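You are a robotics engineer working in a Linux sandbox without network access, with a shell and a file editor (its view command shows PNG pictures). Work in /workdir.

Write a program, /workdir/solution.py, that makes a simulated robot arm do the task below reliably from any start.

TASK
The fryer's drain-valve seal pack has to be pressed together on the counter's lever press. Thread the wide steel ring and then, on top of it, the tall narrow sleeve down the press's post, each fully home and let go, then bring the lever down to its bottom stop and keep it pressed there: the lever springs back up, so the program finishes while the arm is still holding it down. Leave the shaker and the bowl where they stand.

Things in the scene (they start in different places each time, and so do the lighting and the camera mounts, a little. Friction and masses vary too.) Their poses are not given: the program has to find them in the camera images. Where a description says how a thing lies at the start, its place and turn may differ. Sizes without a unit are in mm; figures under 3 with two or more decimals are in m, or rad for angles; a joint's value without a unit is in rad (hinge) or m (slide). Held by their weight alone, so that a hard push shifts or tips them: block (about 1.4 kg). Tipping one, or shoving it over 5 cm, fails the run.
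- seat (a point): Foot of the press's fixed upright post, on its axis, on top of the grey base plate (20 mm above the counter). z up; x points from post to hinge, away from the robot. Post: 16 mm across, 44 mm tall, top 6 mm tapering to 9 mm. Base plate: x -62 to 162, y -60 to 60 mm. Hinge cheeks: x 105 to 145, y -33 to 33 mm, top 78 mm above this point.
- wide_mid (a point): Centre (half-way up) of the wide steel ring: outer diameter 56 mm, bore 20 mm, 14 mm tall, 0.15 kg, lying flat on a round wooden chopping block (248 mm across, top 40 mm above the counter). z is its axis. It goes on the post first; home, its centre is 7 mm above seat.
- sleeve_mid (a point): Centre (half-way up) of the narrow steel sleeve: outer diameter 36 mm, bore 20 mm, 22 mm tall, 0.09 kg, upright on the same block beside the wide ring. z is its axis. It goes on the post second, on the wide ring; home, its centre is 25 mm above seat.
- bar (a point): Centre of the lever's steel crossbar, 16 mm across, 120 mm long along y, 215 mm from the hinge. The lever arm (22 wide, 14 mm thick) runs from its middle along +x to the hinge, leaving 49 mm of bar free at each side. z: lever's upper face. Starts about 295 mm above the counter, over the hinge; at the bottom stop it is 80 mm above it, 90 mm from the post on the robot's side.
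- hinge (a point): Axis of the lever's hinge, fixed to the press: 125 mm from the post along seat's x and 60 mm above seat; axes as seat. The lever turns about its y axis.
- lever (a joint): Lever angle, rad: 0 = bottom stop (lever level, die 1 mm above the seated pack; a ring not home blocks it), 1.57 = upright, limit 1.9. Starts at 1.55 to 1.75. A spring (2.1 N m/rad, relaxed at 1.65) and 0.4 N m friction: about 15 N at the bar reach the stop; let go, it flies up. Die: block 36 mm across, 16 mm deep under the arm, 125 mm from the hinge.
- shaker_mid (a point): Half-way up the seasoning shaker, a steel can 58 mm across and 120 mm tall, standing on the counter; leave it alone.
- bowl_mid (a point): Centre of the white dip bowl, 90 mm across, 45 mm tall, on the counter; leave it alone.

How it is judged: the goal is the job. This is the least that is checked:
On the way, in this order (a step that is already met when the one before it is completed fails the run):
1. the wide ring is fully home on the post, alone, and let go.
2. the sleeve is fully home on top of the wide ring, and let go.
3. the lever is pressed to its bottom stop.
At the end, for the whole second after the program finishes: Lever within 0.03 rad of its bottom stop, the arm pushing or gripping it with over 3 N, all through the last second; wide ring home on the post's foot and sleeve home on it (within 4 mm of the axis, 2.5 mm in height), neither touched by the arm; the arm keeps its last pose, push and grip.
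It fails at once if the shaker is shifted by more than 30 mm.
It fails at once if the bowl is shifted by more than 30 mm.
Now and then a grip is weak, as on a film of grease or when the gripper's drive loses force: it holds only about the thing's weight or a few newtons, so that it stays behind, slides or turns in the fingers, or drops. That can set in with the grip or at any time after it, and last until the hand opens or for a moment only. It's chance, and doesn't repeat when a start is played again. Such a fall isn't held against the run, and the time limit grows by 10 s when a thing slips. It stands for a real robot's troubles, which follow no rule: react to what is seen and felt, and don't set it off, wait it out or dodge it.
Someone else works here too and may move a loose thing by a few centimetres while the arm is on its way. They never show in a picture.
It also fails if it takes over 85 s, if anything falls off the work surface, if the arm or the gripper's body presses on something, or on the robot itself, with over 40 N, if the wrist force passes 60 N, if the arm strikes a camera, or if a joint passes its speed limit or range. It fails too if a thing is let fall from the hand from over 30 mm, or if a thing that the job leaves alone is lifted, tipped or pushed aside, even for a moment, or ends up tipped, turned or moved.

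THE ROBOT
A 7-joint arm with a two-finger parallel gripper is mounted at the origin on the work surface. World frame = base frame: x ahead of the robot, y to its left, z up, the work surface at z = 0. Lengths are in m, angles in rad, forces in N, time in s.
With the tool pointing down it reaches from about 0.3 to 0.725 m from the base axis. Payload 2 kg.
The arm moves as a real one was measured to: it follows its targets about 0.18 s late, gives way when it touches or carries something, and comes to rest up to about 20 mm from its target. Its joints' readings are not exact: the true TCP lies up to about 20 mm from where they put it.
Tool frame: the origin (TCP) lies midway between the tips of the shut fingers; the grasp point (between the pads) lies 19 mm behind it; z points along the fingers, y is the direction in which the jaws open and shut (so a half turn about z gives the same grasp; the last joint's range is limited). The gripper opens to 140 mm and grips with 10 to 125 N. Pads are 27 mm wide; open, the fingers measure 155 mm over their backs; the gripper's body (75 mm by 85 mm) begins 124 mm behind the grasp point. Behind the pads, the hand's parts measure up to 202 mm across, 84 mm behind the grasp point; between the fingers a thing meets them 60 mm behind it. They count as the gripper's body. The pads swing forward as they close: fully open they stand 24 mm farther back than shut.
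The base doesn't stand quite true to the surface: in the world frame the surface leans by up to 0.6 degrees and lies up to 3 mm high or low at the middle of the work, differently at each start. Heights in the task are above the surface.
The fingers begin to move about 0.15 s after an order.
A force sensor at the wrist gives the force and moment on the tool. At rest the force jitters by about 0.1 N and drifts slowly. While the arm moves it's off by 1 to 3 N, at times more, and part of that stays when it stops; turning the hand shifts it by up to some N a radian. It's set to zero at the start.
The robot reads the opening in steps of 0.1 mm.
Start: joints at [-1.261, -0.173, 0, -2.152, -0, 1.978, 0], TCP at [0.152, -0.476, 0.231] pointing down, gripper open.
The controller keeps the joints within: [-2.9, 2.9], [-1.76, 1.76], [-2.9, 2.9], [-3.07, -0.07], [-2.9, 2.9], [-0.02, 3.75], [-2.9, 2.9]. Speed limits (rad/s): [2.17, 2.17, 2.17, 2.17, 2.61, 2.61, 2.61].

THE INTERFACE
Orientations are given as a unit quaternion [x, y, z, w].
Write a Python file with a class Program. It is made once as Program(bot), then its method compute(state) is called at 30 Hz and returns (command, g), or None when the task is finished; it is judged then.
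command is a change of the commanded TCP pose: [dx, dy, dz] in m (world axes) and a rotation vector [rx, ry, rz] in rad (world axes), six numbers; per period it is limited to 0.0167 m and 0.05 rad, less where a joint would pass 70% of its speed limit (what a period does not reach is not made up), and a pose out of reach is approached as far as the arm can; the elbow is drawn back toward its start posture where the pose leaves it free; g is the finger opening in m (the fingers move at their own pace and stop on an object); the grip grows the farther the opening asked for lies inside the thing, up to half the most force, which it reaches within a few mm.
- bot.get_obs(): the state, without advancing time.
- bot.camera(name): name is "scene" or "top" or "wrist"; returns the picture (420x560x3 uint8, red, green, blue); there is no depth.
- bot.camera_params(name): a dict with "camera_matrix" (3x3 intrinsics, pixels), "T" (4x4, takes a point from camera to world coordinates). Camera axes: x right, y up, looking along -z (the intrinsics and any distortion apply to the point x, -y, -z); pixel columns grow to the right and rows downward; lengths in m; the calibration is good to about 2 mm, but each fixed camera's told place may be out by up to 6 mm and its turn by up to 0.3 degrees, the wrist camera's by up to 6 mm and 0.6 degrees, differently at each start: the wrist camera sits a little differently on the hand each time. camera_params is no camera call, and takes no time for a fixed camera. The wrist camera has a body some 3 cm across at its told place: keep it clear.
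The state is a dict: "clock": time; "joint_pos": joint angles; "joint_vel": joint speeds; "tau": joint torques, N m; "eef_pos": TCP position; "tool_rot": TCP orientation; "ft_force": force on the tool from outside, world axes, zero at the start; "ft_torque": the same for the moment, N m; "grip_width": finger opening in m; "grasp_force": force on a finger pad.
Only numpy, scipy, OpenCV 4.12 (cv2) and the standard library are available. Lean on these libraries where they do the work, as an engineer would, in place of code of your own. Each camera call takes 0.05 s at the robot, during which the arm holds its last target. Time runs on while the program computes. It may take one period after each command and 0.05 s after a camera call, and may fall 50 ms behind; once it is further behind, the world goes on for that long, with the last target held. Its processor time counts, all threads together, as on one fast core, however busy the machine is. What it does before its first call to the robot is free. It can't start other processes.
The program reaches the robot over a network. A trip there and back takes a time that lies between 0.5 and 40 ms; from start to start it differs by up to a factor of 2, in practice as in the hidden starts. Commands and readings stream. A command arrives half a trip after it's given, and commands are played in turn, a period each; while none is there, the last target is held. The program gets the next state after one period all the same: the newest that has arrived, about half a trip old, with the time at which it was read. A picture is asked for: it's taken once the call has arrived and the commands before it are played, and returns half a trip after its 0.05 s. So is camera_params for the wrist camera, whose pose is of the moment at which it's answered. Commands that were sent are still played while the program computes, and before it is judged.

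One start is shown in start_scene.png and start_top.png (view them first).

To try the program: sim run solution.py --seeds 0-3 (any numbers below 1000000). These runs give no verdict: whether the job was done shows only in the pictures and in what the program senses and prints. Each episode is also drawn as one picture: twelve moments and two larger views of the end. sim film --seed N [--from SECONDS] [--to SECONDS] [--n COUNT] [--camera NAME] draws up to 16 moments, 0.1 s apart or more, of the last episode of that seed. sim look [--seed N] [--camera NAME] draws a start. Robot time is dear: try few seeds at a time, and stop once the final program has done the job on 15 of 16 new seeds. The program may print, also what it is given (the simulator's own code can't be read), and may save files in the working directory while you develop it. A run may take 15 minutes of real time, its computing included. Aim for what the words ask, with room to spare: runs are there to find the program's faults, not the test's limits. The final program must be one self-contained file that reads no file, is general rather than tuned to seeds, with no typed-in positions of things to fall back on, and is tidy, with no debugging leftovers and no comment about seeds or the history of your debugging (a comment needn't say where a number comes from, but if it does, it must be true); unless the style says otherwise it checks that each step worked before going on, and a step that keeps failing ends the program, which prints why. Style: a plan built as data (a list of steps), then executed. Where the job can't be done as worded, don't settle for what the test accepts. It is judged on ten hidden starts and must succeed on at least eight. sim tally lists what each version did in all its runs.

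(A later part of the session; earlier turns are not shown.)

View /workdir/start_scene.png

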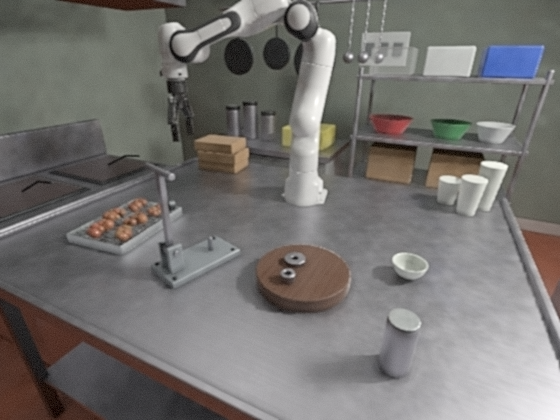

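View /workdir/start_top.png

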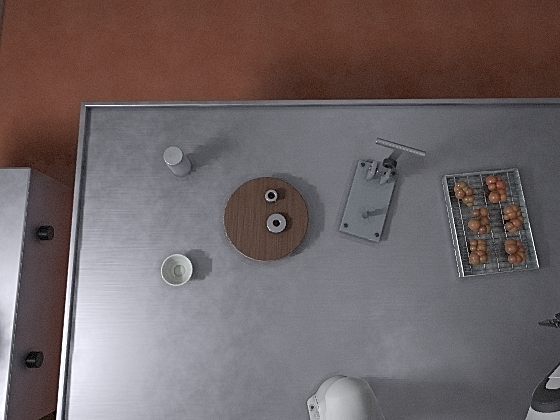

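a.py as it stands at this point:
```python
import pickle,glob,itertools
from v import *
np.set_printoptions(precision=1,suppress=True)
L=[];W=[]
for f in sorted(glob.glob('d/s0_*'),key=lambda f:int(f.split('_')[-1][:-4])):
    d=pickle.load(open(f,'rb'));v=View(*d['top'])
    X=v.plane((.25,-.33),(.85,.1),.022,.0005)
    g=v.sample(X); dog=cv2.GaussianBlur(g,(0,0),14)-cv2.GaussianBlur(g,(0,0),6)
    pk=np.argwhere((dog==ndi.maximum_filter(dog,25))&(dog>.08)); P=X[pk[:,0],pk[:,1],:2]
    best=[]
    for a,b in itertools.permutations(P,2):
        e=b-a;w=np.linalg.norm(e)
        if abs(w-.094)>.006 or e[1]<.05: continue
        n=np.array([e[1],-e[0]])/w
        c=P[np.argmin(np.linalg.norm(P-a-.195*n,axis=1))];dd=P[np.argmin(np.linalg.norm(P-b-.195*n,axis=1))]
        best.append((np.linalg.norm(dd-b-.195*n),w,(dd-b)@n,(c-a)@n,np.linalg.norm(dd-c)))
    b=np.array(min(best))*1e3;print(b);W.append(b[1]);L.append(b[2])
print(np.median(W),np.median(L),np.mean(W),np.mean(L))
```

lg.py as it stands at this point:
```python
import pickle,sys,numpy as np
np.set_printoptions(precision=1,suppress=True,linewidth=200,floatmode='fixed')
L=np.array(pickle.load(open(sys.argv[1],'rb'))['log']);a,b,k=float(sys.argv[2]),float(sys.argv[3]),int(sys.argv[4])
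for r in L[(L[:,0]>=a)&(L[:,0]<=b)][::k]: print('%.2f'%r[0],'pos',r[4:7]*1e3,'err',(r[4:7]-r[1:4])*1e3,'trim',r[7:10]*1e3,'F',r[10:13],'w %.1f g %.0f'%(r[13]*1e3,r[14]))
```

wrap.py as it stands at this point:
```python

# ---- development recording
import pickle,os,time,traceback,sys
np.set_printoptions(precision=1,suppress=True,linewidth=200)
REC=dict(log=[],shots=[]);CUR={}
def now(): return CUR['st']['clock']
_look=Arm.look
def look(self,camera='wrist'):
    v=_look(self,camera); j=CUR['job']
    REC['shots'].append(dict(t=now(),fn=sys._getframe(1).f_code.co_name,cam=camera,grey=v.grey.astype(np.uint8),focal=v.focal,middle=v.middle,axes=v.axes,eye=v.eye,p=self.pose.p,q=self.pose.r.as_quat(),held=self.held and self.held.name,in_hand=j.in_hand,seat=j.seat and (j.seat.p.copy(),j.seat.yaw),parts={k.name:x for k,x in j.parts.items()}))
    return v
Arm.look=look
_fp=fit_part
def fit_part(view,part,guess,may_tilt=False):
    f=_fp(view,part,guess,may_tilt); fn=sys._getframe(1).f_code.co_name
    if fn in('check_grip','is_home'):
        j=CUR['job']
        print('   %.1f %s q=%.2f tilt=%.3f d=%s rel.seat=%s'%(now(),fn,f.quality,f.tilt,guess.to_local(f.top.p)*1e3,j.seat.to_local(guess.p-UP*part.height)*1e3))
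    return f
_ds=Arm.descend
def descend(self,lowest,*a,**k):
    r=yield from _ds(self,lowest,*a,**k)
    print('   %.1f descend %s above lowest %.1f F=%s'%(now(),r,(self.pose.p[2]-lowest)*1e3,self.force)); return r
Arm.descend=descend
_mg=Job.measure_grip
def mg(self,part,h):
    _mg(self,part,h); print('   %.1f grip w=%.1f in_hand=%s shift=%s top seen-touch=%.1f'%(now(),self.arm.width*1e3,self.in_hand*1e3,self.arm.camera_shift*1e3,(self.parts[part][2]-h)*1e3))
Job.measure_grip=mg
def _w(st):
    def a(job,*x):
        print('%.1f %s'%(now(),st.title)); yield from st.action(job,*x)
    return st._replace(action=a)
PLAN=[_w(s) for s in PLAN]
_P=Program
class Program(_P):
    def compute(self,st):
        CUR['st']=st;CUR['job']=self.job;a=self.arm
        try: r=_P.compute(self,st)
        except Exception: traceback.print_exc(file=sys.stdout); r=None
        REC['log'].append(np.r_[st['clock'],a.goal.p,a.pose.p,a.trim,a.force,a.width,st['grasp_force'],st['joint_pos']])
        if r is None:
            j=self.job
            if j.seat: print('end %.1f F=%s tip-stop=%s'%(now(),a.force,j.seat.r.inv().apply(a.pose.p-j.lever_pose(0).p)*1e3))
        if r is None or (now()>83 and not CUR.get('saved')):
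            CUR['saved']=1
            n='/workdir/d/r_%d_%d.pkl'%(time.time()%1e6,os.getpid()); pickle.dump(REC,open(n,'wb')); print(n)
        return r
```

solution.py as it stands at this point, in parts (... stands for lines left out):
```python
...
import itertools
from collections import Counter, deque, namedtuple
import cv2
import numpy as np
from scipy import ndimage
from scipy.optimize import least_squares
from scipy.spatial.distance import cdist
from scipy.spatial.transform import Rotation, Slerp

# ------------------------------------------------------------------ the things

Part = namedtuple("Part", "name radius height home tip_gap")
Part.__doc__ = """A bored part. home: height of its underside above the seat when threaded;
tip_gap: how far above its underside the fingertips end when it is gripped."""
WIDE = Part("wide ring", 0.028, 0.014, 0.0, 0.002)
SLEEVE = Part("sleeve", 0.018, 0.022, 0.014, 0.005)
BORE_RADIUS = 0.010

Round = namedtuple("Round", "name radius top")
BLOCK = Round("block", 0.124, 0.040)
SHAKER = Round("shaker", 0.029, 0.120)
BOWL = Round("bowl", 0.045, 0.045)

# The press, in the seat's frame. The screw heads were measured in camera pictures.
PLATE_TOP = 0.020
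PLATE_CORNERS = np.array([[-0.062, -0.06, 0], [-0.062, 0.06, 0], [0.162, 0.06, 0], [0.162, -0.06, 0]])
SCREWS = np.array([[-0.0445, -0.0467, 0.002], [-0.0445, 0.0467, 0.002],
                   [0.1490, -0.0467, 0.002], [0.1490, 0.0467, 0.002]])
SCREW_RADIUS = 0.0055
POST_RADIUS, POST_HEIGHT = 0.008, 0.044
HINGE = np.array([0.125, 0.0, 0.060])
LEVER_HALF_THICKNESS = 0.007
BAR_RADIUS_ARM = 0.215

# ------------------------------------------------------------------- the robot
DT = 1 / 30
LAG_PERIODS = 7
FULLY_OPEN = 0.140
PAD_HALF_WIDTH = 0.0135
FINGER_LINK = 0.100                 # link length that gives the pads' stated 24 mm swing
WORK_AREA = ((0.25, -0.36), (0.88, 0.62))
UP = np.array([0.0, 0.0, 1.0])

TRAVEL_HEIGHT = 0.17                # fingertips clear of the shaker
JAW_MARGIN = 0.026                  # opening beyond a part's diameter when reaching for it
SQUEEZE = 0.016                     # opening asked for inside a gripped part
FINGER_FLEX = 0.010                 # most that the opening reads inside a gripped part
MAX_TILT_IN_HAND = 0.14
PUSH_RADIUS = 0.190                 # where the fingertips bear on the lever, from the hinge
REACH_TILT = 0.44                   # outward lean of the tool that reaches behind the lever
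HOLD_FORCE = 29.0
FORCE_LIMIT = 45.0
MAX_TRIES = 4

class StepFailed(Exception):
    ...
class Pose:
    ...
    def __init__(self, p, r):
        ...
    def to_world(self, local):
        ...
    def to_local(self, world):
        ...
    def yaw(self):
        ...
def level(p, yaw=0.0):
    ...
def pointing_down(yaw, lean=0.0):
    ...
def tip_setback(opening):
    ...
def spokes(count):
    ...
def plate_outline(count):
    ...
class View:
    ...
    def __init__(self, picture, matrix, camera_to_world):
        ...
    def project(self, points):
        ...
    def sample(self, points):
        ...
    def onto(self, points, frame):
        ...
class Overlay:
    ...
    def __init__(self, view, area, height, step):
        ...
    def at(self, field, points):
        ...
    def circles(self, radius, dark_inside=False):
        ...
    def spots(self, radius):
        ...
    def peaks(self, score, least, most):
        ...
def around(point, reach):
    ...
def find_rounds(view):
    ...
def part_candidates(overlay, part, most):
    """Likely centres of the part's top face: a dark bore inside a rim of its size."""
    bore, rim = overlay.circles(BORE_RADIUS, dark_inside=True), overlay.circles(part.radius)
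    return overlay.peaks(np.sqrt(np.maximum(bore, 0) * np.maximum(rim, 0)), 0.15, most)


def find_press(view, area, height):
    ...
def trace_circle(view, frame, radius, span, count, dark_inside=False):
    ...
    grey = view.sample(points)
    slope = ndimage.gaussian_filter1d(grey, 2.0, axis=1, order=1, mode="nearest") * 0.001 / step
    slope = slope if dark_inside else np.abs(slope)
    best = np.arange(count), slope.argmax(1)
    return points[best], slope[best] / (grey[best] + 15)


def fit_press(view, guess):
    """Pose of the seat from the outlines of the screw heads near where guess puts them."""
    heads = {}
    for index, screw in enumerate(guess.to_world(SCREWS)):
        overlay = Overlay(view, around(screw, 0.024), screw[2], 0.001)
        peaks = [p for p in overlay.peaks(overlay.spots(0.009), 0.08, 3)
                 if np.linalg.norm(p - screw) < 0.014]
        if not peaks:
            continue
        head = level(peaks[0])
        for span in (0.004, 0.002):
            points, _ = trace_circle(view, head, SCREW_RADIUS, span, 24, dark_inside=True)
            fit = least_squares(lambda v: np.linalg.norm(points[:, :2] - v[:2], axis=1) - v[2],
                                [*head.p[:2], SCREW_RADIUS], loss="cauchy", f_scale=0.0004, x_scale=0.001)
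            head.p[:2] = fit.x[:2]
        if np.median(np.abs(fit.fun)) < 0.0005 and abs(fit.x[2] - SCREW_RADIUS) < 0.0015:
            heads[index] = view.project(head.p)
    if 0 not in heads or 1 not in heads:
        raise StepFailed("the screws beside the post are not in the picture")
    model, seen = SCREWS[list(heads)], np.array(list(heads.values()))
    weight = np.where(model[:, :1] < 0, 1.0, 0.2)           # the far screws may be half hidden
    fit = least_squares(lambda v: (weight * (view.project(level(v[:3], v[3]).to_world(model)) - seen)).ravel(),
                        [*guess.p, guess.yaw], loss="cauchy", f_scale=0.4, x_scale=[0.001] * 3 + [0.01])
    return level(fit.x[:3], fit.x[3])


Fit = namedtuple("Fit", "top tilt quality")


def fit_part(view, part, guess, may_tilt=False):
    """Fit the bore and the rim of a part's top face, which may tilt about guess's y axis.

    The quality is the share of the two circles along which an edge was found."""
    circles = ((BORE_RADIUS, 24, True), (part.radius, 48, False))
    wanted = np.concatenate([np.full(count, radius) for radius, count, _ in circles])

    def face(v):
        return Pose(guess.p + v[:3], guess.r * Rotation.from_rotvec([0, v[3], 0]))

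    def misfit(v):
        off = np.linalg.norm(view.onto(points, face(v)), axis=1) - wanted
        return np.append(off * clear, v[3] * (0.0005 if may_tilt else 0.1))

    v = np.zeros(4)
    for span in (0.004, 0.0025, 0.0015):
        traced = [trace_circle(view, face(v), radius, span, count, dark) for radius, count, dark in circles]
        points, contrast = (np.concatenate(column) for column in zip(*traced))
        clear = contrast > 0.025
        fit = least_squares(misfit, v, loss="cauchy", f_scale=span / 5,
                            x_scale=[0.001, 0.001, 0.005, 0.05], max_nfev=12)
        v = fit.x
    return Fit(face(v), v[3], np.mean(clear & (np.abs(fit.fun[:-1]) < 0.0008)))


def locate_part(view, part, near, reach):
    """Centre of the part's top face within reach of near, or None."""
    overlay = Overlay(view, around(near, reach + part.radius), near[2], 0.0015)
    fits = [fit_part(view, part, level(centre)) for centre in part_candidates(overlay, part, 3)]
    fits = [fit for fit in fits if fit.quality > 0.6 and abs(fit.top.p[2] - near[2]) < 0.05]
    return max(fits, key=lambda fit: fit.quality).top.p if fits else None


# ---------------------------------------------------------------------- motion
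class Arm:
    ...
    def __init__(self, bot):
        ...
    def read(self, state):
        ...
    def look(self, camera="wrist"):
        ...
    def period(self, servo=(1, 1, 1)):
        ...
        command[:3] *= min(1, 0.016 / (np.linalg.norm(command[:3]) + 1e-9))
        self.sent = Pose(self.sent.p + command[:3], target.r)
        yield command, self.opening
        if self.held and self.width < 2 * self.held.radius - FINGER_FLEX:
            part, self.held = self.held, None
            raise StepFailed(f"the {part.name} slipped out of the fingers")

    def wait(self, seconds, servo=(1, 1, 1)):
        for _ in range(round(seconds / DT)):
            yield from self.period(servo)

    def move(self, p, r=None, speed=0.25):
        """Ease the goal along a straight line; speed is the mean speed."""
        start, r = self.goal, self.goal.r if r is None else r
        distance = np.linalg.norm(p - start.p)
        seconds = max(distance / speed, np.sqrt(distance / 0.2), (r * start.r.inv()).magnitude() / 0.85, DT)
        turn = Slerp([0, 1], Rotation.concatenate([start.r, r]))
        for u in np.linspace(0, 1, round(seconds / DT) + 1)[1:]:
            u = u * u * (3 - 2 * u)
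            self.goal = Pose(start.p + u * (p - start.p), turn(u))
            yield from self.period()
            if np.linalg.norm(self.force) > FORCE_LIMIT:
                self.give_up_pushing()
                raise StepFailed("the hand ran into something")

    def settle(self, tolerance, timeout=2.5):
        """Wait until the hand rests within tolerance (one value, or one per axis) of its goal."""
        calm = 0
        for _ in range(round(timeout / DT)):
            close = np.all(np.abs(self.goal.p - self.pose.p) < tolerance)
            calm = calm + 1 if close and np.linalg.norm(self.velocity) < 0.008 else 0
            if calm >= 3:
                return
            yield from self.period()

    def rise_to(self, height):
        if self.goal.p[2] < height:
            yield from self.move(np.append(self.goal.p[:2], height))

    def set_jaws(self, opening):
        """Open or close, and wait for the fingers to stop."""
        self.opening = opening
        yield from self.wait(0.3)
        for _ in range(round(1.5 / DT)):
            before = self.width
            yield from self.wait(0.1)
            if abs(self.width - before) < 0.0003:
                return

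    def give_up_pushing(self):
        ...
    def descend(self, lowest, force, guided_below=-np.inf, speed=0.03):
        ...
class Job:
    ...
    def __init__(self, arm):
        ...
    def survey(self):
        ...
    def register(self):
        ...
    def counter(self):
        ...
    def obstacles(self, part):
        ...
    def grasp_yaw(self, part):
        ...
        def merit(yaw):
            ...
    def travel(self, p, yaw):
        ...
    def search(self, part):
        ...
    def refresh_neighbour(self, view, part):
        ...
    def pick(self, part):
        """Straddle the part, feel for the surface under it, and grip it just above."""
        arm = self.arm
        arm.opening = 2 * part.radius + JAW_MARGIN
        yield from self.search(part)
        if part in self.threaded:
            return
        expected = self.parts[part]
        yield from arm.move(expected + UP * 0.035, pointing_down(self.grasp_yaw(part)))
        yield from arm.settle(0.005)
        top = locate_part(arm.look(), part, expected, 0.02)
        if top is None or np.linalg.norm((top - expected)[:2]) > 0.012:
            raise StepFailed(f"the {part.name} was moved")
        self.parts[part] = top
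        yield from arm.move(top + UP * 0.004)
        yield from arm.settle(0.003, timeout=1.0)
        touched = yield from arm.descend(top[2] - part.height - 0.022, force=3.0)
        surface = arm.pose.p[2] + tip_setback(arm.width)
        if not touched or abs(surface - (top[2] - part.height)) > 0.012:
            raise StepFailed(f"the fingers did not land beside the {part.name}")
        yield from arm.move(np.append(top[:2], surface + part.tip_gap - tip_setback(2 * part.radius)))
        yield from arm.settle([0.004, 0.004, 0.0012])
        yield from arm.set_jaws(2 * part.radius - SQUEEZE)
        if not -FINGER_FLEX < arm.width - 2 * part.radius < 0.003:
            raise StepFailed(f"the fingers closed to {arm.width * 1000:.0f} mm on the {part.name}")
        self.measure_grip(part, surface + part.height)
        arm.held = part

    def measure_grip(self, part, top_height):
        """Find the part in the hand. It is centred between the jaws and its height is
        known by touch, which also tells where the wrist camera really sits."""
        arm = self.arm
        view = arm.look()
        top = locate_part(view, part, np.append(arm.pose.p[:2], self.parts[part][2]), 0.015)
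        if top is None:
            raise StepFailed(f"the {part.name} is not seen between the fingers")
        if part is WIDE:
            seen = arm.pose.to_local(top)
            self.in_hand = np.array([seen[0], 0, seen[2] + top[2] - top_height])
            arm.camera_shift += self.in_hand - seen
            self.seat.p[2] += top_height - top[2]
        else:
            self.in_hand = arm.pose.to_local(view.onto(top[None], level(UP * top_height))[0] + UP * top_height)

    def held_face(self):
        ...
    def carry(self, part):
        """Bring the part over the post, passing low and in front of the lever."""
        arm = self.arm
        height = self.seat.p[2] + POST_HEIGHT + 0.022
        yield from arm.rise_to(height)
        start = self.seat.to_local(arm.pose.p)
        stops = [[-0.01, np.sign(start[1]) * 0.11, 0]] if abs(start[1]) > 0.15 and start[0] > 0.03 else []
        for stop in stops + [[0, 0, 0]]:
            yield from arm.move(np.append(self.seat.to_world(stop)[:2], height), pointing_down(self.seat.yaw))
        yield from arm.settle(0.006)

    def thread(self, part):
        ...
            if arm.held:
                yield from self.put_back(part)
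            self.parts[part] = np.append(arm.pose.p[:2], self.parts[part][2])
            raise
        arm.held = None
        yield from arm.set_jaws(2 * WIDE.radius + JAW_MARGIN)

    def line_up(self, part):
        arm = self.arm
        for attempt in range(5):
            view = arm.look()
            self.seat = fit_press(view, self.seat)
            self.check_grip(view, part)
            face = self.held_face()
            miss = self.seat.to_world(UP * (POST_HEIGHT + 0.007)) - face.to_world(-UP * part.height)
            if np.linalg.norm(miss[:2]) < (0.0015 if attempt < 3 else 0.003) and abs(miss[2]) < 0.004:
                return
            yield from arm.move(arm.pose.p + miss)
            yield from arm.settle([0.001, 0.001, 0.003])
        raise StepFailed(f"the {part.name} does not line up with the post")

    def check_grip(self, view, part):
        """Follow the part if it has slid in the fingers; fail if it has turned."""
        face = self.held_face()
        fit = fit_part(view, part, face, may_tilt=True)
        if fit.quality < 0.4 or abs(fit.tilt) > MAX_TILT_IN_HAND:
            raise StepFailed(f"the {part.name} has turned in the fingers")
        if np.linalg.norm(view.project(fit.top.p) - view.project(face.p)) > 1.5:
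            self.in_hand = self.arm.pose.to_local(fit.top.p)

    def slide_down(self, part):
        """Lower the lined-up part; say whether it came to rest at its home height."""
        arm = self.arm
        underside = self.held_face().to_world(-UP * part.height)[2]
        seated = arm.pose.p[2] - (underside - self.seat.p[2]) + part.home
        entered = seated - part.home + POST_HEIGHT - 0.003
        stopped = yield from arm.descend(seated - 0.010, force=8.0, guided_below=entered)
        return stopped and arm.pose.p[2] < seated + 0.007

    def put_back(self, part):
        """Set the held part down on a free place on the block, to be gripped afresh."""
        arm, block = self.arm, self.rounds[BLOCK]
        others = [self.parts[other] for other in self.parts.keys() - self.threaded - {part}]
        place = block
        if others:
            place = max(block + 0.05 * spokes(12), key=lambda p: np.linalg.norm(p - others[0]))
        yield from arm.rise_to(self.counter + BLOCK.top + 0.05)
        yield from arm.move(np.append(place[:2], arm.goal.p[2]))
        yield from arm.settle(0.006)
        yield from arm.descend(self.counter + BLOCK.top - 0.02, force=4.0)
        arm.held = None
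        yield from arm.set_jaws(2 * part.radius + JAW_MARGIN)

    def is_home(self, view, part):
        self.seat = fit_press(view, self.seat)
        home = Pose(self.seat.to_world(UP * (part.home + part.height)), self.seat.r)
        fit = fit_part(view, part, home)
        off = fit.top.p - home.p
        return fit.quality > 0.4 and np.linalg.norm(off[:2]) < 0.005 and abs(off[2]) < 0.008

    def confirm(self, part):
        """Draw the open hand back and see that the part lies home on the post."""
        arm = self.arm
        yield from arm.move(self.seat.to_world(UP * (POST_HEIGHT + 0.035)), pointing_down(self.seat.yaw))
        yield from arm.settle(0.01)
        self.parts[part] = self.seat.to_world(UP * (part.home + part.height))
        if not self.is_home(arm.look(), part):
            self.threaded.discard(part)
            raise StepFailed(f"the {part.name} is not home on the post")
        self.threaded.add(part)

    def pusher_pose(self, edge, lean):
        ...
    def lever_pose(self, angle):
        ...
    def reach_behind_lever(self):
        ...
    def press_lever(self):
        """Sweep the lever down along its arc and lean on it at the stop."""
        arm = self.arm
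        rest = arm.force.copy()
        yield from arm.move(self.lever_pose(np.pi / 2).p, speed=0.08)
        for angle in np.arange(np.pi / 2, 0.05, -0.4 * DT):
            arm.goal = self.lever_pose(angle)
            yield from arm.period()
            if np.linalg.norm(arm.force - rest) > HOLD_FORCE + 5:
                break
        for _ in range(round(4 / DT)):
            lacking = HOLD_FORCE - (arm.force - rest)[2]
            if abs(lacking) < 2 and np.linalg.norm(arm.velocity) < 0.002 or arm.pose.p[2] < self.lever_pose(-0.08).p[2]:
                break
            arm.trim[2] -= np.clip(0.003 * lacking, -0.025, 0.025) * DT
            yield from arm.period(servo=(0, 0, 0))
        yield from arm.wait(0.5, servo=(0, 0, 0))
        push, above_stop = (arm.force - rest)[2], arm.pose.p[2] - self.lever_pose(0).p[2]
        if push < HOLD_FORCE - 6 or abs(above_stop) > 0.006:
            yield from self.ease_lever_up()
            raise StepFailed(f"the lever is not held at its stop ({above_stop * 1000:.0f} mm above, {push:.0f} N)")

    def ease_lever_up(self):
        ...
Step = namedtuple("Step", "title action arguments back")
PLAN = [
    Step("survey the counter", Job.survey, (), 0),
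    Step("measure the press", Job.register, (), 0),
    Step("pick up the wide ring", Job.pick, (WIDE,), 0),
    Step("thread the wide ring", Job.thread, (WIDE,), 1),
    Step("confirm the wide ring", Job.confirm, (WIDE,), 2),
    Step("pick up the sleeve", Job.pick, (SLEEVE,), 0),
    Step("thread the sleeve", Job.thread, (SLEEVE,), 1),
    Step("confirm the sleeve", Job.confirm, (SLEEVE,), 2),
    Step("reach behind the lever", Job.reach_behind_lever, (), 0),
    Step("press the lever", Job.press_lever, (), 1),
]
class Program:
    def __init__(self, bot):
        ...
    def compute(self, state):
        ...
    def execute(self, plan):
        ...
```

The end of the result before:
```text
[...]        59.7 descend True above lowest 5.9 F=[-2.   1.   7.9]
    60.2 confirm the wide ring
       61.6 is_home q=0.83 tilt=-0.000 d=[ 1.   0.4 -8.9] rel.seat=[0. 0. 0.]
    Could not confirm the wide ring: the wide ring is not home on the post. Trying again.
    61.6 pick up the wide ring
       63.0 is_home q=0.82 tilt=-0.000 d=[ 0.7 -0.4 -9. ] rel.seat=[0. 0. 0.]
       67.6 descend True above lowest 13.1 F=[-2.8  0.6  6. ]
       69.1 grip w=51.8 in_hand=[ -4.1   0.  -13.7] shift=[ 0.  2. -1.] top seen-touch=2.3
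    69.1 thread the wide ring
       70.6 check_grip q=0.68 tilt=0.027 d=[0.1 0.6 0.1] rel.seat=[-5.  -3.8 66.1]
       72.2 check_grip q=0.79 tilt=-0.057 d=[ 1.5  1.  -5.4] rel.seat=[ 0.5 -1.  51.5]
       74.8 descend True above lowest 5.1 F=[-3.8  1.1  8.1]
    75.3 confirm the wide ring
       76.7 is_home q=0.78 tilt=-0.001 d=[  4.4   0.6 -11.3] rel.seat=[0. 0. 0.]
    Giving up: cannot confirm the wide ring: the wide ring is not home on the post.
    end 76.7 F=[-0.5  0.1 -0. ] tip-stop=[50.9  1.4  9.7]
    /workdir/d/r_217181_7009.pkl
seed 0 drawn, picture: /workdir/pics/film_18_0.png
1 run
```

```bash
cd /workdir; cat > ld.py <<'E'
import pickle
from solution import *
np.set_printoptions(precision=1,suppress=True,linewidth=200)
PART={p.name:p for p in (WIDE,SLEEVE)}
def shots(f):
    out=[]
    for s in pickle.load(open(f,'rb'))['shots']:
        v=View.__new__(View);v.grey=s['grey'].astype(np.float32)
        for k in('focal','middle','axes','eye'):setattr(v,k,s[k])
        s['v']=v;s['pose']=Pose(s['p'],Rotation.from_quat(s['q']));out.append(s)
    return out
def tile(s,c,half=60,k=4,curves=()):
    x,y=np.int32(c)-half;g=cv2.copyMakeBorder(s['grey'],200,200,200,200,0)[y+200:y+200+2*half,x+200:x+200+2*half].astype(float);g=np.uint8((g/max(g.max(),1))**.8*255)
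    im=cv2.cvtColor(cv2.resize(g,None,fx=k,fy=k,interpolation=cv2.INTER_CUBIC),cv2.COLOR_GRAY2BGR)
    for P in curves:
        for p in (s['v'].project(np.atleast_2d(P))-[x,y]+.5)*k-.5: cv2.circle(im,tuple(np.int32(p.round())),1,(0,0,255),-1)
    cv2.putText(im,'%.1f %s'%(s['t'],s['fn']),(5,18),0,.6,(0,255,255),1);return im
def sheet(ims,n=4):
    ims=ims+[ims[0]*0]*(-len(ims)%n);cv2.imwrite('m.png',np.vstack([np.hstack(ims[i:i+n]) for i in range(0,len(ims),n)]))
E
cat > a.py <<'E'
from ld import *
S=shots('d/r_217181_7009.pkl');ims=[]
for s in S[1:13]:
    v=s['v']
    if s['fn'] in('register','confirm','line_up'):
        seat=fit_press(v,level(*s['seat']));c=v.project(seat.to_world([-.015,0,.03]));cur=[seat.to_world(UP*.044+.0045*spokes(12))]+[seat.to_world(x+.0055*spokes(10)) for x in SCREWS]
        if s['fn']=='confirm': cur+=[seat.to_world(UP*.014+.028*spokes(24))]
    else: c=v.project(s['parts']['wide ring']);cur=[]
    ims.append(tile(s,c,62,4,cur))
sheet(ims)
E
python a.py
```

View /workdir/m.png

```text
Traceback (most recent call last):
  File "/workdir/a.py", line 6, in <module>
    seat=fit_press(v,level(*s['seat']));c=v.project(seat.to_world([-.015,0,.03]));cur=[seat.to_world(UP*.044+.0045*spokes(12))]+[seat.to_world(x+.0055*spokes(10)) for x in SCREWS]
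  File "/workdir/solution.py", line 271, in fit_press
    raise StepFailed("the screws beside the post are not in the picture")
solution.StepFailed: the screws beside the post are not in the picture
```

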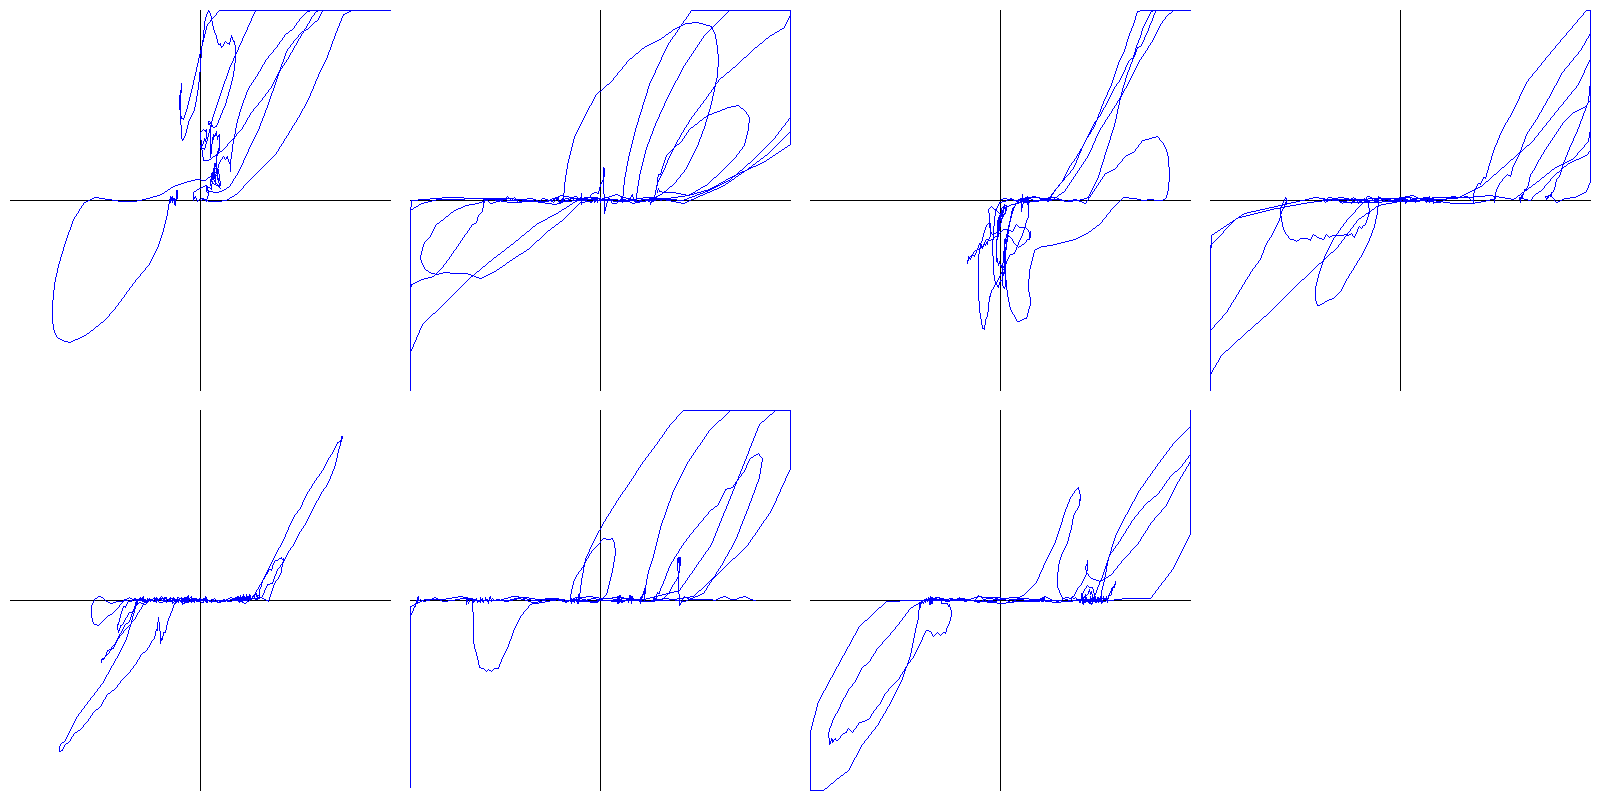

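```bash
cd /workdir; sed -i "s/seat=fit_press(v,level(\*s\['seat'\]))/seat=fit_press(v,level(*(S[2] if s['fn']=='register' else s)['seat']))/" a.py; python a.py
```

View /workdir/m.png

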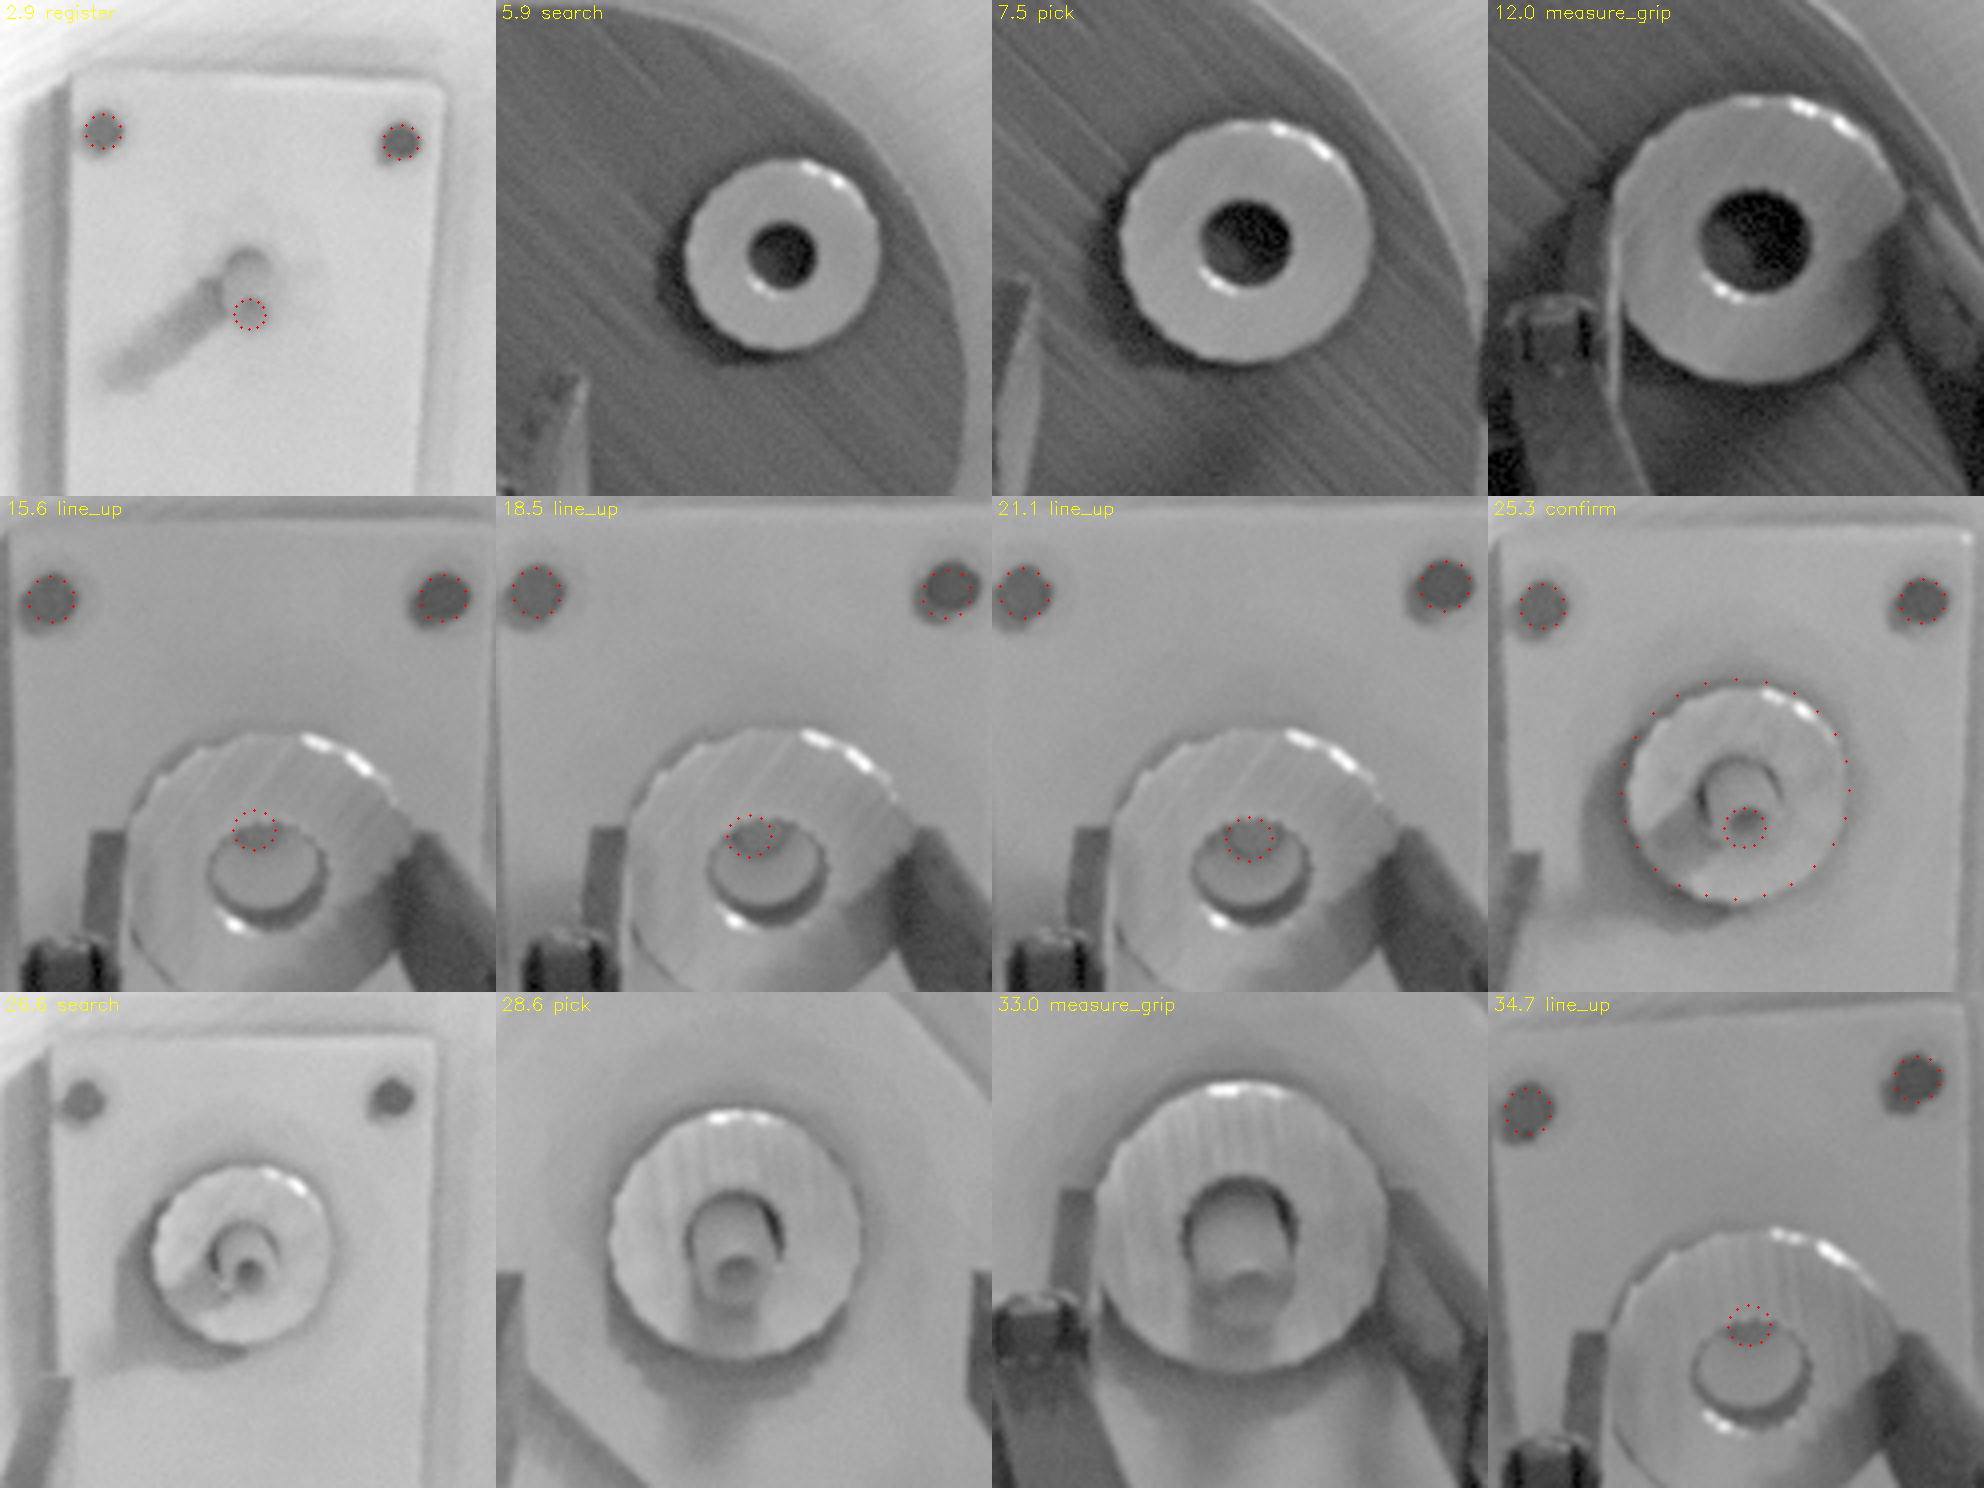

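```bash
cd /workdir; python lg.py d/r_217181_7009.pkl 14.5 24 5; cat > a.py <<'E'
from ld import *
S=shots('d/r_217181_7009.pkl')
for s in S[2:5]:
    v=s['v']
    for part in (WIDE,SLEEVE):
        top=locate_part(v,part,s['parts'][part.name],.04)
        if top is None: continue
        z=.0527+part.height-.0025; c=v.onto(top[None],level(UP*z))[0]+UP*z
        print(s['fn'],part.name,top*1e3,[np.round(1e3*np.median(np.linalg.norm(trace_circle(v,level(c),r,.002,48,d)[0]-c,axis=1)),2) for r,d in((.01,True),(part.radius,False))])
E
python a.py
```

```text
14.51 pos [543.9 -84.9 103.9] err [-9.6 -0.5  3.6] trim [-2.4  2.0  8.4] F [-0.5 -1.1 -1.2] w 50.8 g 65
14.68 pos [544.0 -88.5 104.1] err [-9.5 -4.0  3.7] trim [0.7 3.3 6.6] F [-0.4 -0.5 -2.4] w 50.8 g 65
14.84 pos [545.7 -83.4 103.7] err [-7.8  1.0  3.3] trim [3.2 3.7 5.3] F [-0.7  0.4 -2.2] w 50.8 g 65
15.01 pos [546.9 -81.4 101.9] err [-6.6  3.1  1.5] trim [5.3 2.7 4.6] F [-0.8  0.2 -2.2] w 50.8 g 65
15.18 pos [548.2 -83.4 100.8] err [-5.3  1.1  0.4] trim [7.1 2.1 4.5] F [-0.7  0.1 -1.9] w 50.8 g 65
15.34 pos [550.3 -84.9 100.7] err [-3.2 -0.4  0.3] trim [8.3 2.1 4.5] F [-0.7 -0.2 -2.3] w 50.8 g 65
15.51 pos [551.8 -84.3 100.8] err [-1.7  0.2  0.4] trim [9.0 2.1 4.5] F [-0.6 -0.2 -2.2] w 50.8 g 65
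15.75 pos [552.6 -83.5 100.6] err [-1.0  1.0  2.4] trim [9.5 1.8 4.5] F [-0.1 -0.0 -2.2] w 50.8 g 65
15.92 pos [552.6 -83.8 100.3] err [-2.1  1.2 14.6] trim [10.2  1.4  4.5] F [-0.4  0.3 -2.0] w 50.8 g 65
16.08 pos [554.3 -84.8  94.7] err [-0.6  0.3 11.2] trim [10.3  1.4  3.8] F [ 0.2 -0.1 -1.6] w 50.8 g 65
16.25 pos [555.4 -85.4  84.9] err [ 0.5 -0.4  1.4] trim [10.3  1.4  2.7] F [-0.1 -0.5 -2.2] w 50.8 g 65
16.42 pos [555.3 -85.2  80.1] err [ 0.4 -0.1 -3.4] trim [10.3  1.4  3.3] F [-0.7 -0.3 -2.5] w 50.8 g 65
16.58 pos [556.0 -85.0  80.5] err [ 1.1  0.1 -3.0] trim [10.2  1.4  4.3] F [-0.5  0.1 -2.2] w 50.8 g 65
16.75 pos [557.1 -85.0  81.2] err [ 2.2  0.1 -2.3] trim [9.6 1.4 5.1] F [-0.6  0.3 -2.1] w 50.8 g 65
16.92 pos [557.2 -84.9  81.3] err [ 2.3  0.2 -2.3] trim [8.4 1.4 6.4] F [-0.4  0.1 -2.3] w 50.8 g 65
17.08 pos [557.2 -84.8  81.2] err [ 2.3  0.3 -2.3] trim [7.1 1.4 7.8] F [-0.4  0.0 -2.0] w 50.8 g 65
17.25 pos [557.2 -84.7  81.2] err [ 2.3  0.3 -2.4] trim [5.7 1.4 9.2] F [-0.7  0.1 -2.2] w 50.8 g 65
17.42 pos [557.5 -84.7  81.8] err [ 2.6  0.3 -1.7] trim [4.7 1.4 9.9] F [-0.6 -0.1 -2.6] w 50.8 g 65
17.58 pos [558.1 -84.7  83.2] err [ 3.2  0.3 -0.3] trim [ 3.8  1.4 10.1] F [-0.6 -0.2 -2.6] w 50.8 g 65
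17.75 pos [558.4 -84.7  84.0] err [3.5 0.4 0.4] trim [ 2.6  1.4 10.1] F [-0.8 -0.0 -2.5] w 50.8 g 65
17.92 pos [558.4 -84.7  84.0] err [3.5 0.4 0.5] trim [ 0.8  1.4 10.1] F [-0.7  0.1 -2.4] w 50.8 g 65
18.08 pos [558.5 -84.8  84.1] err [3.6 0.3 0.6] trim [-0.9  1.4 10.1] F [-0.6  0.1 -2.5] w 50.8 g 65
18.25 pos [558.1 -84.8  84.3] err [3.2 0.3 0.8] trim [-2.2  1.4  9.5] F [-0.9 -0.2 -2.4] w 50.8 g 65
18.42 pos [556.5 -84.6  84.2] err [1.6 0.5 0.6] trim [-2.9  1.4  8.9] F [-0.7 -0.1 -1.9] w 50.8 g 65
18.67 pos [554.9 -84.2  83.5] err [0.2 1.8 3.1] trim [-3.0  0.9  8.9] F [-0.5 -0.0 -2.2] w 50.8 g 65
18.83 pos [554.3 -84.5  83.1] err [-0.4  1.7  3.3] trim [-3.0  0.3  8.9] F [-0.4  0.6 -1.9] w 50.8 g 65
19.00 pos [552.6 -85.6  82.0] err [-2.0  0.6  2.1] trim [-2.6  0.0  8.3] F [-0.4 -0.6 -2.2] w 50.8 g 65
19.17 pos [552.1 -86.0  81.6] err [-2.5  0.2  1.8] trim [-1.7  0.0  7.4] F [-0.1 -0.1 -2.1] w 50.8 g 65
19.33 pos [552.2 -85.5  81.6] err [-2.5  0.7  1.8] trim [-0.3 -0.0  6.2] F [-0.5 -0.1 -2.4] w 50.8 g 65
19.50 pos [552.3 -85.1  81.6] err [-2.4  1.1  1.7] trim [ 1.1 -0.3  5.0] F [-0.3  0.0 -2.1] w 50.8 g 65
19.67 pos [552.3 -85.1  81.6] err [-2.4  1.1  1.7] trim [ 2.5 -1.3  3.9] F [-0.4  0.2 -2.1] w 50.8 g 65
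19.83 pos [552.5 -85.6  81.6] err [-2.2  0.6  1.7] trim [ 3.5 -1.5  2.7] F [-0.4 -0.0 -2.1] w 50.8 g 65
20.00 pos [552.8 -86.0  80.7] err [-1.8  0.2  0.9] trim [ 4.1 -1.5  2.3] F [-0.3  0.1 -1.9] w 50.8 g 65
20.17 pos [553.0 -85.8  79.6] err [-1.7  0.4 -0.3] trim [ 5.2 -1.5  2.2] F [-0.3  0.1 -1.9] w 50.8 g 65
20.33 pos [553.1 -85.5  79.2] err [-1.6  0.7 -0.7] trim [ 6.3 -1.8  2.6] F [-0.3  0.1 -2.0] w 50.8 g 65
20.50 pos [553.2 -85.4  79.2] err [-1.5  0.8 -0.6] trim [ 7.4 -2.7  3.5] F [-0.2  0.0 -2.0] w 50.8 g 65
20.67 pos [553.1 -85.8  79.2] err [-1.5  0.4 -0.6] trim [ 8.6 -2.9  4.3] F [-0.1  0.1 -2.2] w 50.8 g 65
20.83 pos [553.4 -86.3  79.5] err [-1.2 -0.1 -0.4] trim [ 9.4 -2.9  4.7] F [-0.4 -0.0 -1.9] w 50.8 g 65
21.00 pos [554.5 -86.2  80.3] err [-0.1  0.0  0.5] trim [ 9.5 -2.9  4.7] F [-0.7  0.0 -1.9] w 50.8 g 65
21.25 pos [554.8 -85.9  80.5] err [0.2 0.3 4.7] trim [ 9.5 -2.9  4.7] F [-0.4  0.1 -2.0] w 50.8 g 65
21.42 pos [554.7 -86.0  79.5] err [0.0 0.2 8.7] trim [ 9.5 -2.9  4.7] F [-0.4  0.4 -1.4] w 50.8 g 65
21.58 pos [555.4 -86.2  75.6] err [ 0.7 -0.0  9.8] trim [ 9.4 -2.9  4.7] F [-0.6  0.4 -2.2] w 50.8 g 65
21.75 pos [556.2 -86.4  70.2] err [ 1.5 -0.2  9.3] trim [ 9.4 -2.8  4.7] F [-0.3  0.9 -2.0] w 50.8 g 65
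21.92 pos [556.0 -85.2  65.5] err [1.3 1.0 9.6] trim [ 9.3 -2.6  4.7] F [-0.9  0.8 -1.0] w 50.8 g 65
22.08 pos [556.3 -84.7  60.7] err [1.7 1.4 9.8] trim [ 9.1 -2.3  4.7] F [-0.9  0.7 -1.4] w 50.8 g 65
22.25 pos [556.4 -84.4  55.6] err [1.8 1.8 9.7] trim [ 8.8 -2.1  4.7] F [-1.8  1.1 -1.6] w 50.8 g 65
22.42 pos [556.6 -84.1  50.5] err [2.0 2.1 9.7] trim [ 8.5 -1.7  4.7] F [-1.5  1.2 -1.8] w 50.8 g 65
22.58 pos [556.6 -84.1  45.4] err [2.0 2.1 9.6] trim [ 8.1 -1.3  4.7] F [-1.5  0.9 -1.7] w 50.8 g 65
22.75 pos [556.7 -84.0  40.5] err [2.0 2.2 9.6] trim [ 7.8 -1.2  4.7] F [-1.1  1.0 -1.7] w 50.8 g 65
22.92 pos [556.6 -84.0  35.5] err [2.0 2.2 9.7] trim [ 7.6 -0.8  4.7] F [-1.2  1.0 -1.3] w 50.8 g 65
23.08 pos [556.6 -84.0  30.6] err [2.0 2.2 9.8] trim [ 7.3 -0.7  4.7] F [-1.3  0.5 -1.4] w 50.8 g 65
23.25 pos [556.7 -83.9  29.8] err [ 2.1  2.3 13.9] trim [ 6.4 -0.4  4.7] F [-2.6  1.0  3.9] w 50.8 g 65
23.42 pos [556.7 -83.9  29.6] err [0.0 0.0 0.0] trim [ 5.7 -0.2  0.0] F [-3.8  1.2  8.3] w 50.8 g 66
23.58 pos [556.8 -83.7  29.8] err [0.1 0.2 0.2] trim [ 5.7 -0.2  0.0] F [-1.9 -0.0  3.3] w 50.8 g 65
23.75 pos [558.7 -82.9  29.8] err [2.0 1.0 0.2] trim [ 5.4 -0.4  0.0] F [-0.7  0.1 -0.1] w 81.8 g 0
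23.92 pos [559.1 -82.9  29.9] err [ 2.5  1.0 -0.3] trim [ 4.4 -1.1  0.0] F [-0.5 -0.1 -0.3] w 82.0 g 0
search wide ring [553.1 373.2  64. ] [np.float64(10.0), np.float64(28.0)]
search sleeve [482.6 270.1  61.5] [np.float64(9.75), np.float64(17.5)]
pick wide ring [551.6 374.9  63.6] [np.float64(10.0), np.float64(28.0)]
pick sleeve [481.  272.5  65.9] [np.float64(10.0), np.float64(17.5)]
measure_grip wide ring [551.2 379.   64.7] [np.float64(10.25), np.float64(28.0)]
measure_grip sleeve [479.7 273.3  67.2] [np.float64(10.25), np.float64(17.5)]
```

```bash
cd /workdir; cat > ed.py <<'E'
s=open('/workdir/solution.py').read()
def rep(a,b):
    global s
    assert s.count(a)==1,(s.count(a),a)
    s=s.replace(a,b)
def between(a,b,new):
    global s
    assert s.count(a)==1,a
    i=s.index(a);j=s.index(b,i);s=s[:i]+new+s[j:]
def save(): open('/workdir/solution.py','w').write(s)
E
python - <<'E'
from ed import *
between('Part = namedtuple','BORE_RADIUS =','''# face: radius of the top face inside its chamfer, as it shows in pictures.
# home: height of the underside above the seat once threaded.
# tip_gap: how far above the underside the fingertips end when gripping.
Part = namedtuple("Part", "name radius face height home tip_gap")
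WIDE = Part("wide ring", 0.028, 0.0278, 0.014, 0.0, 0.002)
SLEEVE = Part("sleeve", 0.018, 0.0173, 0.022, 0.014, 0.004)
''')
between('SCREWS = np','SCREW_RADIUS =','''SCREWS = np.array([[-0.045, -0.0472, 0.003], [-0.045, 0.0472, 0.003],
                   [0.150, -0.0472, 0.003], [0.150, 0.0472, 0.003]])
''')
between('def fit_press(','    if 0 not in heads','''def find_screw(view, near):
    """Pixel at the centre of the screw head near this point, or None."""
    overlay = Overlay(view, around(near, 0.024), near[2], 0.001)
    for spot in overlay.peaks(overlay.spots(0.009), 0.08, 3):
        if np.linalg.norm(spot - near) < 0.014:
            # Voting for a circle of the head's size keeps its shadow from pulling the centre.
            edge, _ = trace_circle(view, level(spot), SCREW_RADIUS, 0.0035, 36, dark_inside=True)
            centres = spot[:2] + 0.00015 * np.mgrid[-20:21, -20:21].reshape(2, -1).T
            votes = np.exp(-0.5 * ((cdist(centres, edge[:, :2]) - SCREW_RADIUS) / 0.0004) ** 2).mean(1)
            if votes.max() > 0.4:
                return view.project(np.append(centres[votes.argmax()], spot[2]))
    return None


def fit_press(view, guess):
    """Pose of the seat from the screw heads near where guess puts them."""
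    heads = {index: find_screw(view, screw) for index, screw in enumerate(guess.to_world(SCREWS))}
    heads = {index: pixel for index, pixel in heads.items() if pixel is not None}
''')
between('Fit = namedtuple','def locate_part','''Fit = namedtuple("Fit", "top tilt quality")


def fit_part(view, part, guess, free_depth=False, free_tilt=False):
    """Fit the bore and the rim of a part's top face, starting from the pose guess.

    The face may shift in its plane and, if allowed, along its axis or tilt about y.
    The quality is the share of the two circles along which an edge was found."""
    circles = ((BORE_RADIUS, 24, True), (part.face, 48, False))
    wanted = np.concatenate([np.full(count, radius) for radius, count, _ in circles])
    stiffness = np.array([0.001 if free_depth else 2, 0.0005 if free_tilt else 0.1])

    def face(v):
        return Pose(guess.to_world(v[:3]), guess.r * Rotation.from_rotvec([0, v[3], 0]))

    def misfit(v):
        off = np.linalg.norm(view.onto(points, face(v)), axis=1) - wanted
        return np.append(off * clear, v[2:] * stiffness)

    v = np.zeros(4)
    for span in (0.004, 0.0025, 0.0015):
        traced = [trace_circle(view, face(v), radius, span, count, dark) for radius, count, dark in circles]
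        points, contrast = (np.concatenate(column) for column in zip(*traced))
        clear = contrast > 0.025
        fit = least_squares(misfit, v, loss="soft_l1", f_scale=span / 6,
                            x_scale=[0.001, 0.001, 0.005, 0.05], max_nfev=12)
        v = fit.x
    return Fit(face(v), v[3], np.mean(clear & (np.abs(fit.fun[:-2]) < 0.0008)))


''')
rep("overlay.circles(part.radius)","overlay.circles(part.face)")
rep("fit_part(view, part, level(centre))","fit_part(view, part, level(centre), free_depth=True)")
rep("MAX_TILT_IN_HAND = 0.14","MAX_TILT_IN_HAND = 0.16\nMAX_SLIDE_IN_HAND = 0.0025")
rep('''    def move(self, p, r=None, speed=0.25):''','''    def move(self, p, r=None, speed=0.25, servo=(1, 1, 1)):''')
rep('''            yield from self.period()
            if np.linalg.norm(self.force) > FORCE''','''            yield from self.period(servo)
            if np.linalg.norm(self.force) > FORCE''')
between('    def settle(','    def rise_to','''    def settle(self, tolerance, timeout=2.5):
        """Wait until the hand rests within tolerance (one value, or one per axis) of its goal."""
        calm = 0
        for _ in range(round(timeout / DT)):
            share = np.abs(self.goal.p - self.pose.p) / tolerance
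            calm = calm + 1 if np.all(share < 1) and np.linalg.norm(self.velocity) < 0.01 else 0
            if calm >= 3:
                return
            yield from self.period(servo=share > 0.5)

''')
rep('''        yield from self.wait(0.3)
        for _ in range(round(1.5 / DT)):
            before = self.width
            yield from self.wait(0.1)''','''        yield from self.wait(0.3)
        for _ in range(15):
            before = self.width
            yield from self.wait(0.1)''')
rep('''    def wait(self, seconds, servo=(1, 1, 1)):
        for _ in range(round(seconds / DT)):
            yield from self.period(servo)''','''    def wait(self, seconds):
        for _ in range(round(seconds / DT)):
            yield from self.period(servo=(0, 0, 0))''')
rep("arm.wait(0.5, servo=(0, 0, 0))","arm.wait(0.5)")
rep('''        yield from arm.move(top + UP * 0.004)
        yield from arm.settle(0.003, timeout=1.0)
        touched = yield from arm.descend(top[2] - part.height - 0.022, force=3.0)''','''        yield from arm.move(top + UP * 0.012, speed=0.04)
        touched = yield from arm.descend(top[2] - part.height - 0.022, force=3.0)''')
rep("(top[2] - part.height)) > 0.012","(top[2] - part.height) - 0.003) > 0.012")
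rep("yield from arm.settle([0.004, 0.004, 0.0012])","yield from arm.settle([0.006, 0.006, 0.0012])")
rep('''        if part is WIDE:
            seen''','''        if self.in_hand is None:
            seen''')
rep('''        """Find the part in the hand. It is centred between the jaws and its height is
        known by touch, which also tells where the wrist camera really sits."""''','''        """Find the part in the hand. It is centred between the jaws and its height is
        known by touch, so the first grip also tells where the wrist camera really sits."""''')
between('    def line_up(','    def slide_down','''    def line_up(self, part):
        """Look and correct until the bore stands just over the post's tip."""
        arm = self.arm
        for tolerance in (0.0012, 0.002, 0.002, 0.003):
            view = arm.look()
            self.check_grip(view, part)
            self.seat = fit_press(view, self.seat)
            miss = self.seat.to_world(UP * (POST_HEIGHT + 0.010)) - self.held_face().to_world(-UP * part.height)
            arm.goal = Pose(arm.pose.p + [miss[0], miss[1], arm.goal.p[2] - arm.pose.p[2]], arm.goal.r)
            if np.linalg.norm(miss[:2]) < tolerance and miss[2] > -0.008:
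                return
            yield from arm.move(arm.goal.p + UP * min(miss[2], 0), speed=0.02, servo=(1, 1, 0))
            yield from arm.settle([0.0012, 0.0012, 0.1])
        raise StepFailed(f"the {part.name} does not line up with the post")

    def check_grip(self, view, part):
        face = self.held_face()
        fit = fit_part(view, part, face, free_tilt=True)
        if (fit.quality < 0.35 or abs(fit.tilt) > MAX_TILT_IN_HAND
                or np.linalg.norm(fit.top.p - face.p) > MAX_SLIDE_IN_HAND):
            raise StepFailed(f"the {part.name} has slid or turned in the fingers")

''')
rep("seated + 0.007","seated + 0.010")
rep('''        off = fit.top.p - home.p
        return fit.quality > 0.4 and np.linalg.norm(off[:2]) < 0.005 and abs(off[2]) < 0.008''','''        return fit.quality > 0.35 and np.linalg.norm(fit.top.p - home.p) < 0.0045''')
rep("        yield from arm.settle(0.006)\n\n    def thread","        yield from arm.settle(0.01)\n\n    def thread")
save()
E
sed -i 's/def fit_part(view,part,guess,may_tilt=False):/def fit_part(view,part,guess,**k):/; s/_fp(view,part,guess,may_tilt)/_fp(view,part,guess,**k)/' wrap.py
cat > a.py <<'E'
from ld import *
S=shots('d/r_217181_7009.pkl');ih=None
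for i,s in enumerate(S):
    v=s['v']
    if s['fn']=='measure_grip': ih=S[i+1]['in_hand']
    if s['fn'] in('line_up','confirm'):
        seat=fit_press(v,level(*s['seat']))
        if s['fn']=='confirm': g=Pose(seat.to_world(UP*.014),seat.r);f=fit_part(v,WIDE,g)
        else: g=Pose(s['pose'].to_world(ih),s['pose'].r*Rotation.from_euler('x',np.pi));f=fit_part(v,WIDE,g,free_tilt=True)
        print(s['fn'],seat.p*1e3,'%.3f'%seat.yaw,g.to_local(f.top.p)*1e3,'%.3f %.2f'%f[1:],[find_screw(v,x) is not None for x in seat.to_world(SCREWS)])
E
python a.py
```

```text
line_up [554.  -83.2  28.4] -0.546 [-0.   0.6 -0. ] 0.018 0.76 [False, True, False, False]
Traceback (most recent call last):
  File "/workdir/a.py", line 7, in <module>
    seat=fit_press(v,level(*s['seat']))
  File "/workdir/solution.py", line 274, in fit_press
    raise StepFailed("the screws beside the post are not in the picture")
solution.StepFailed: the screws beside the post are not in the picture
```

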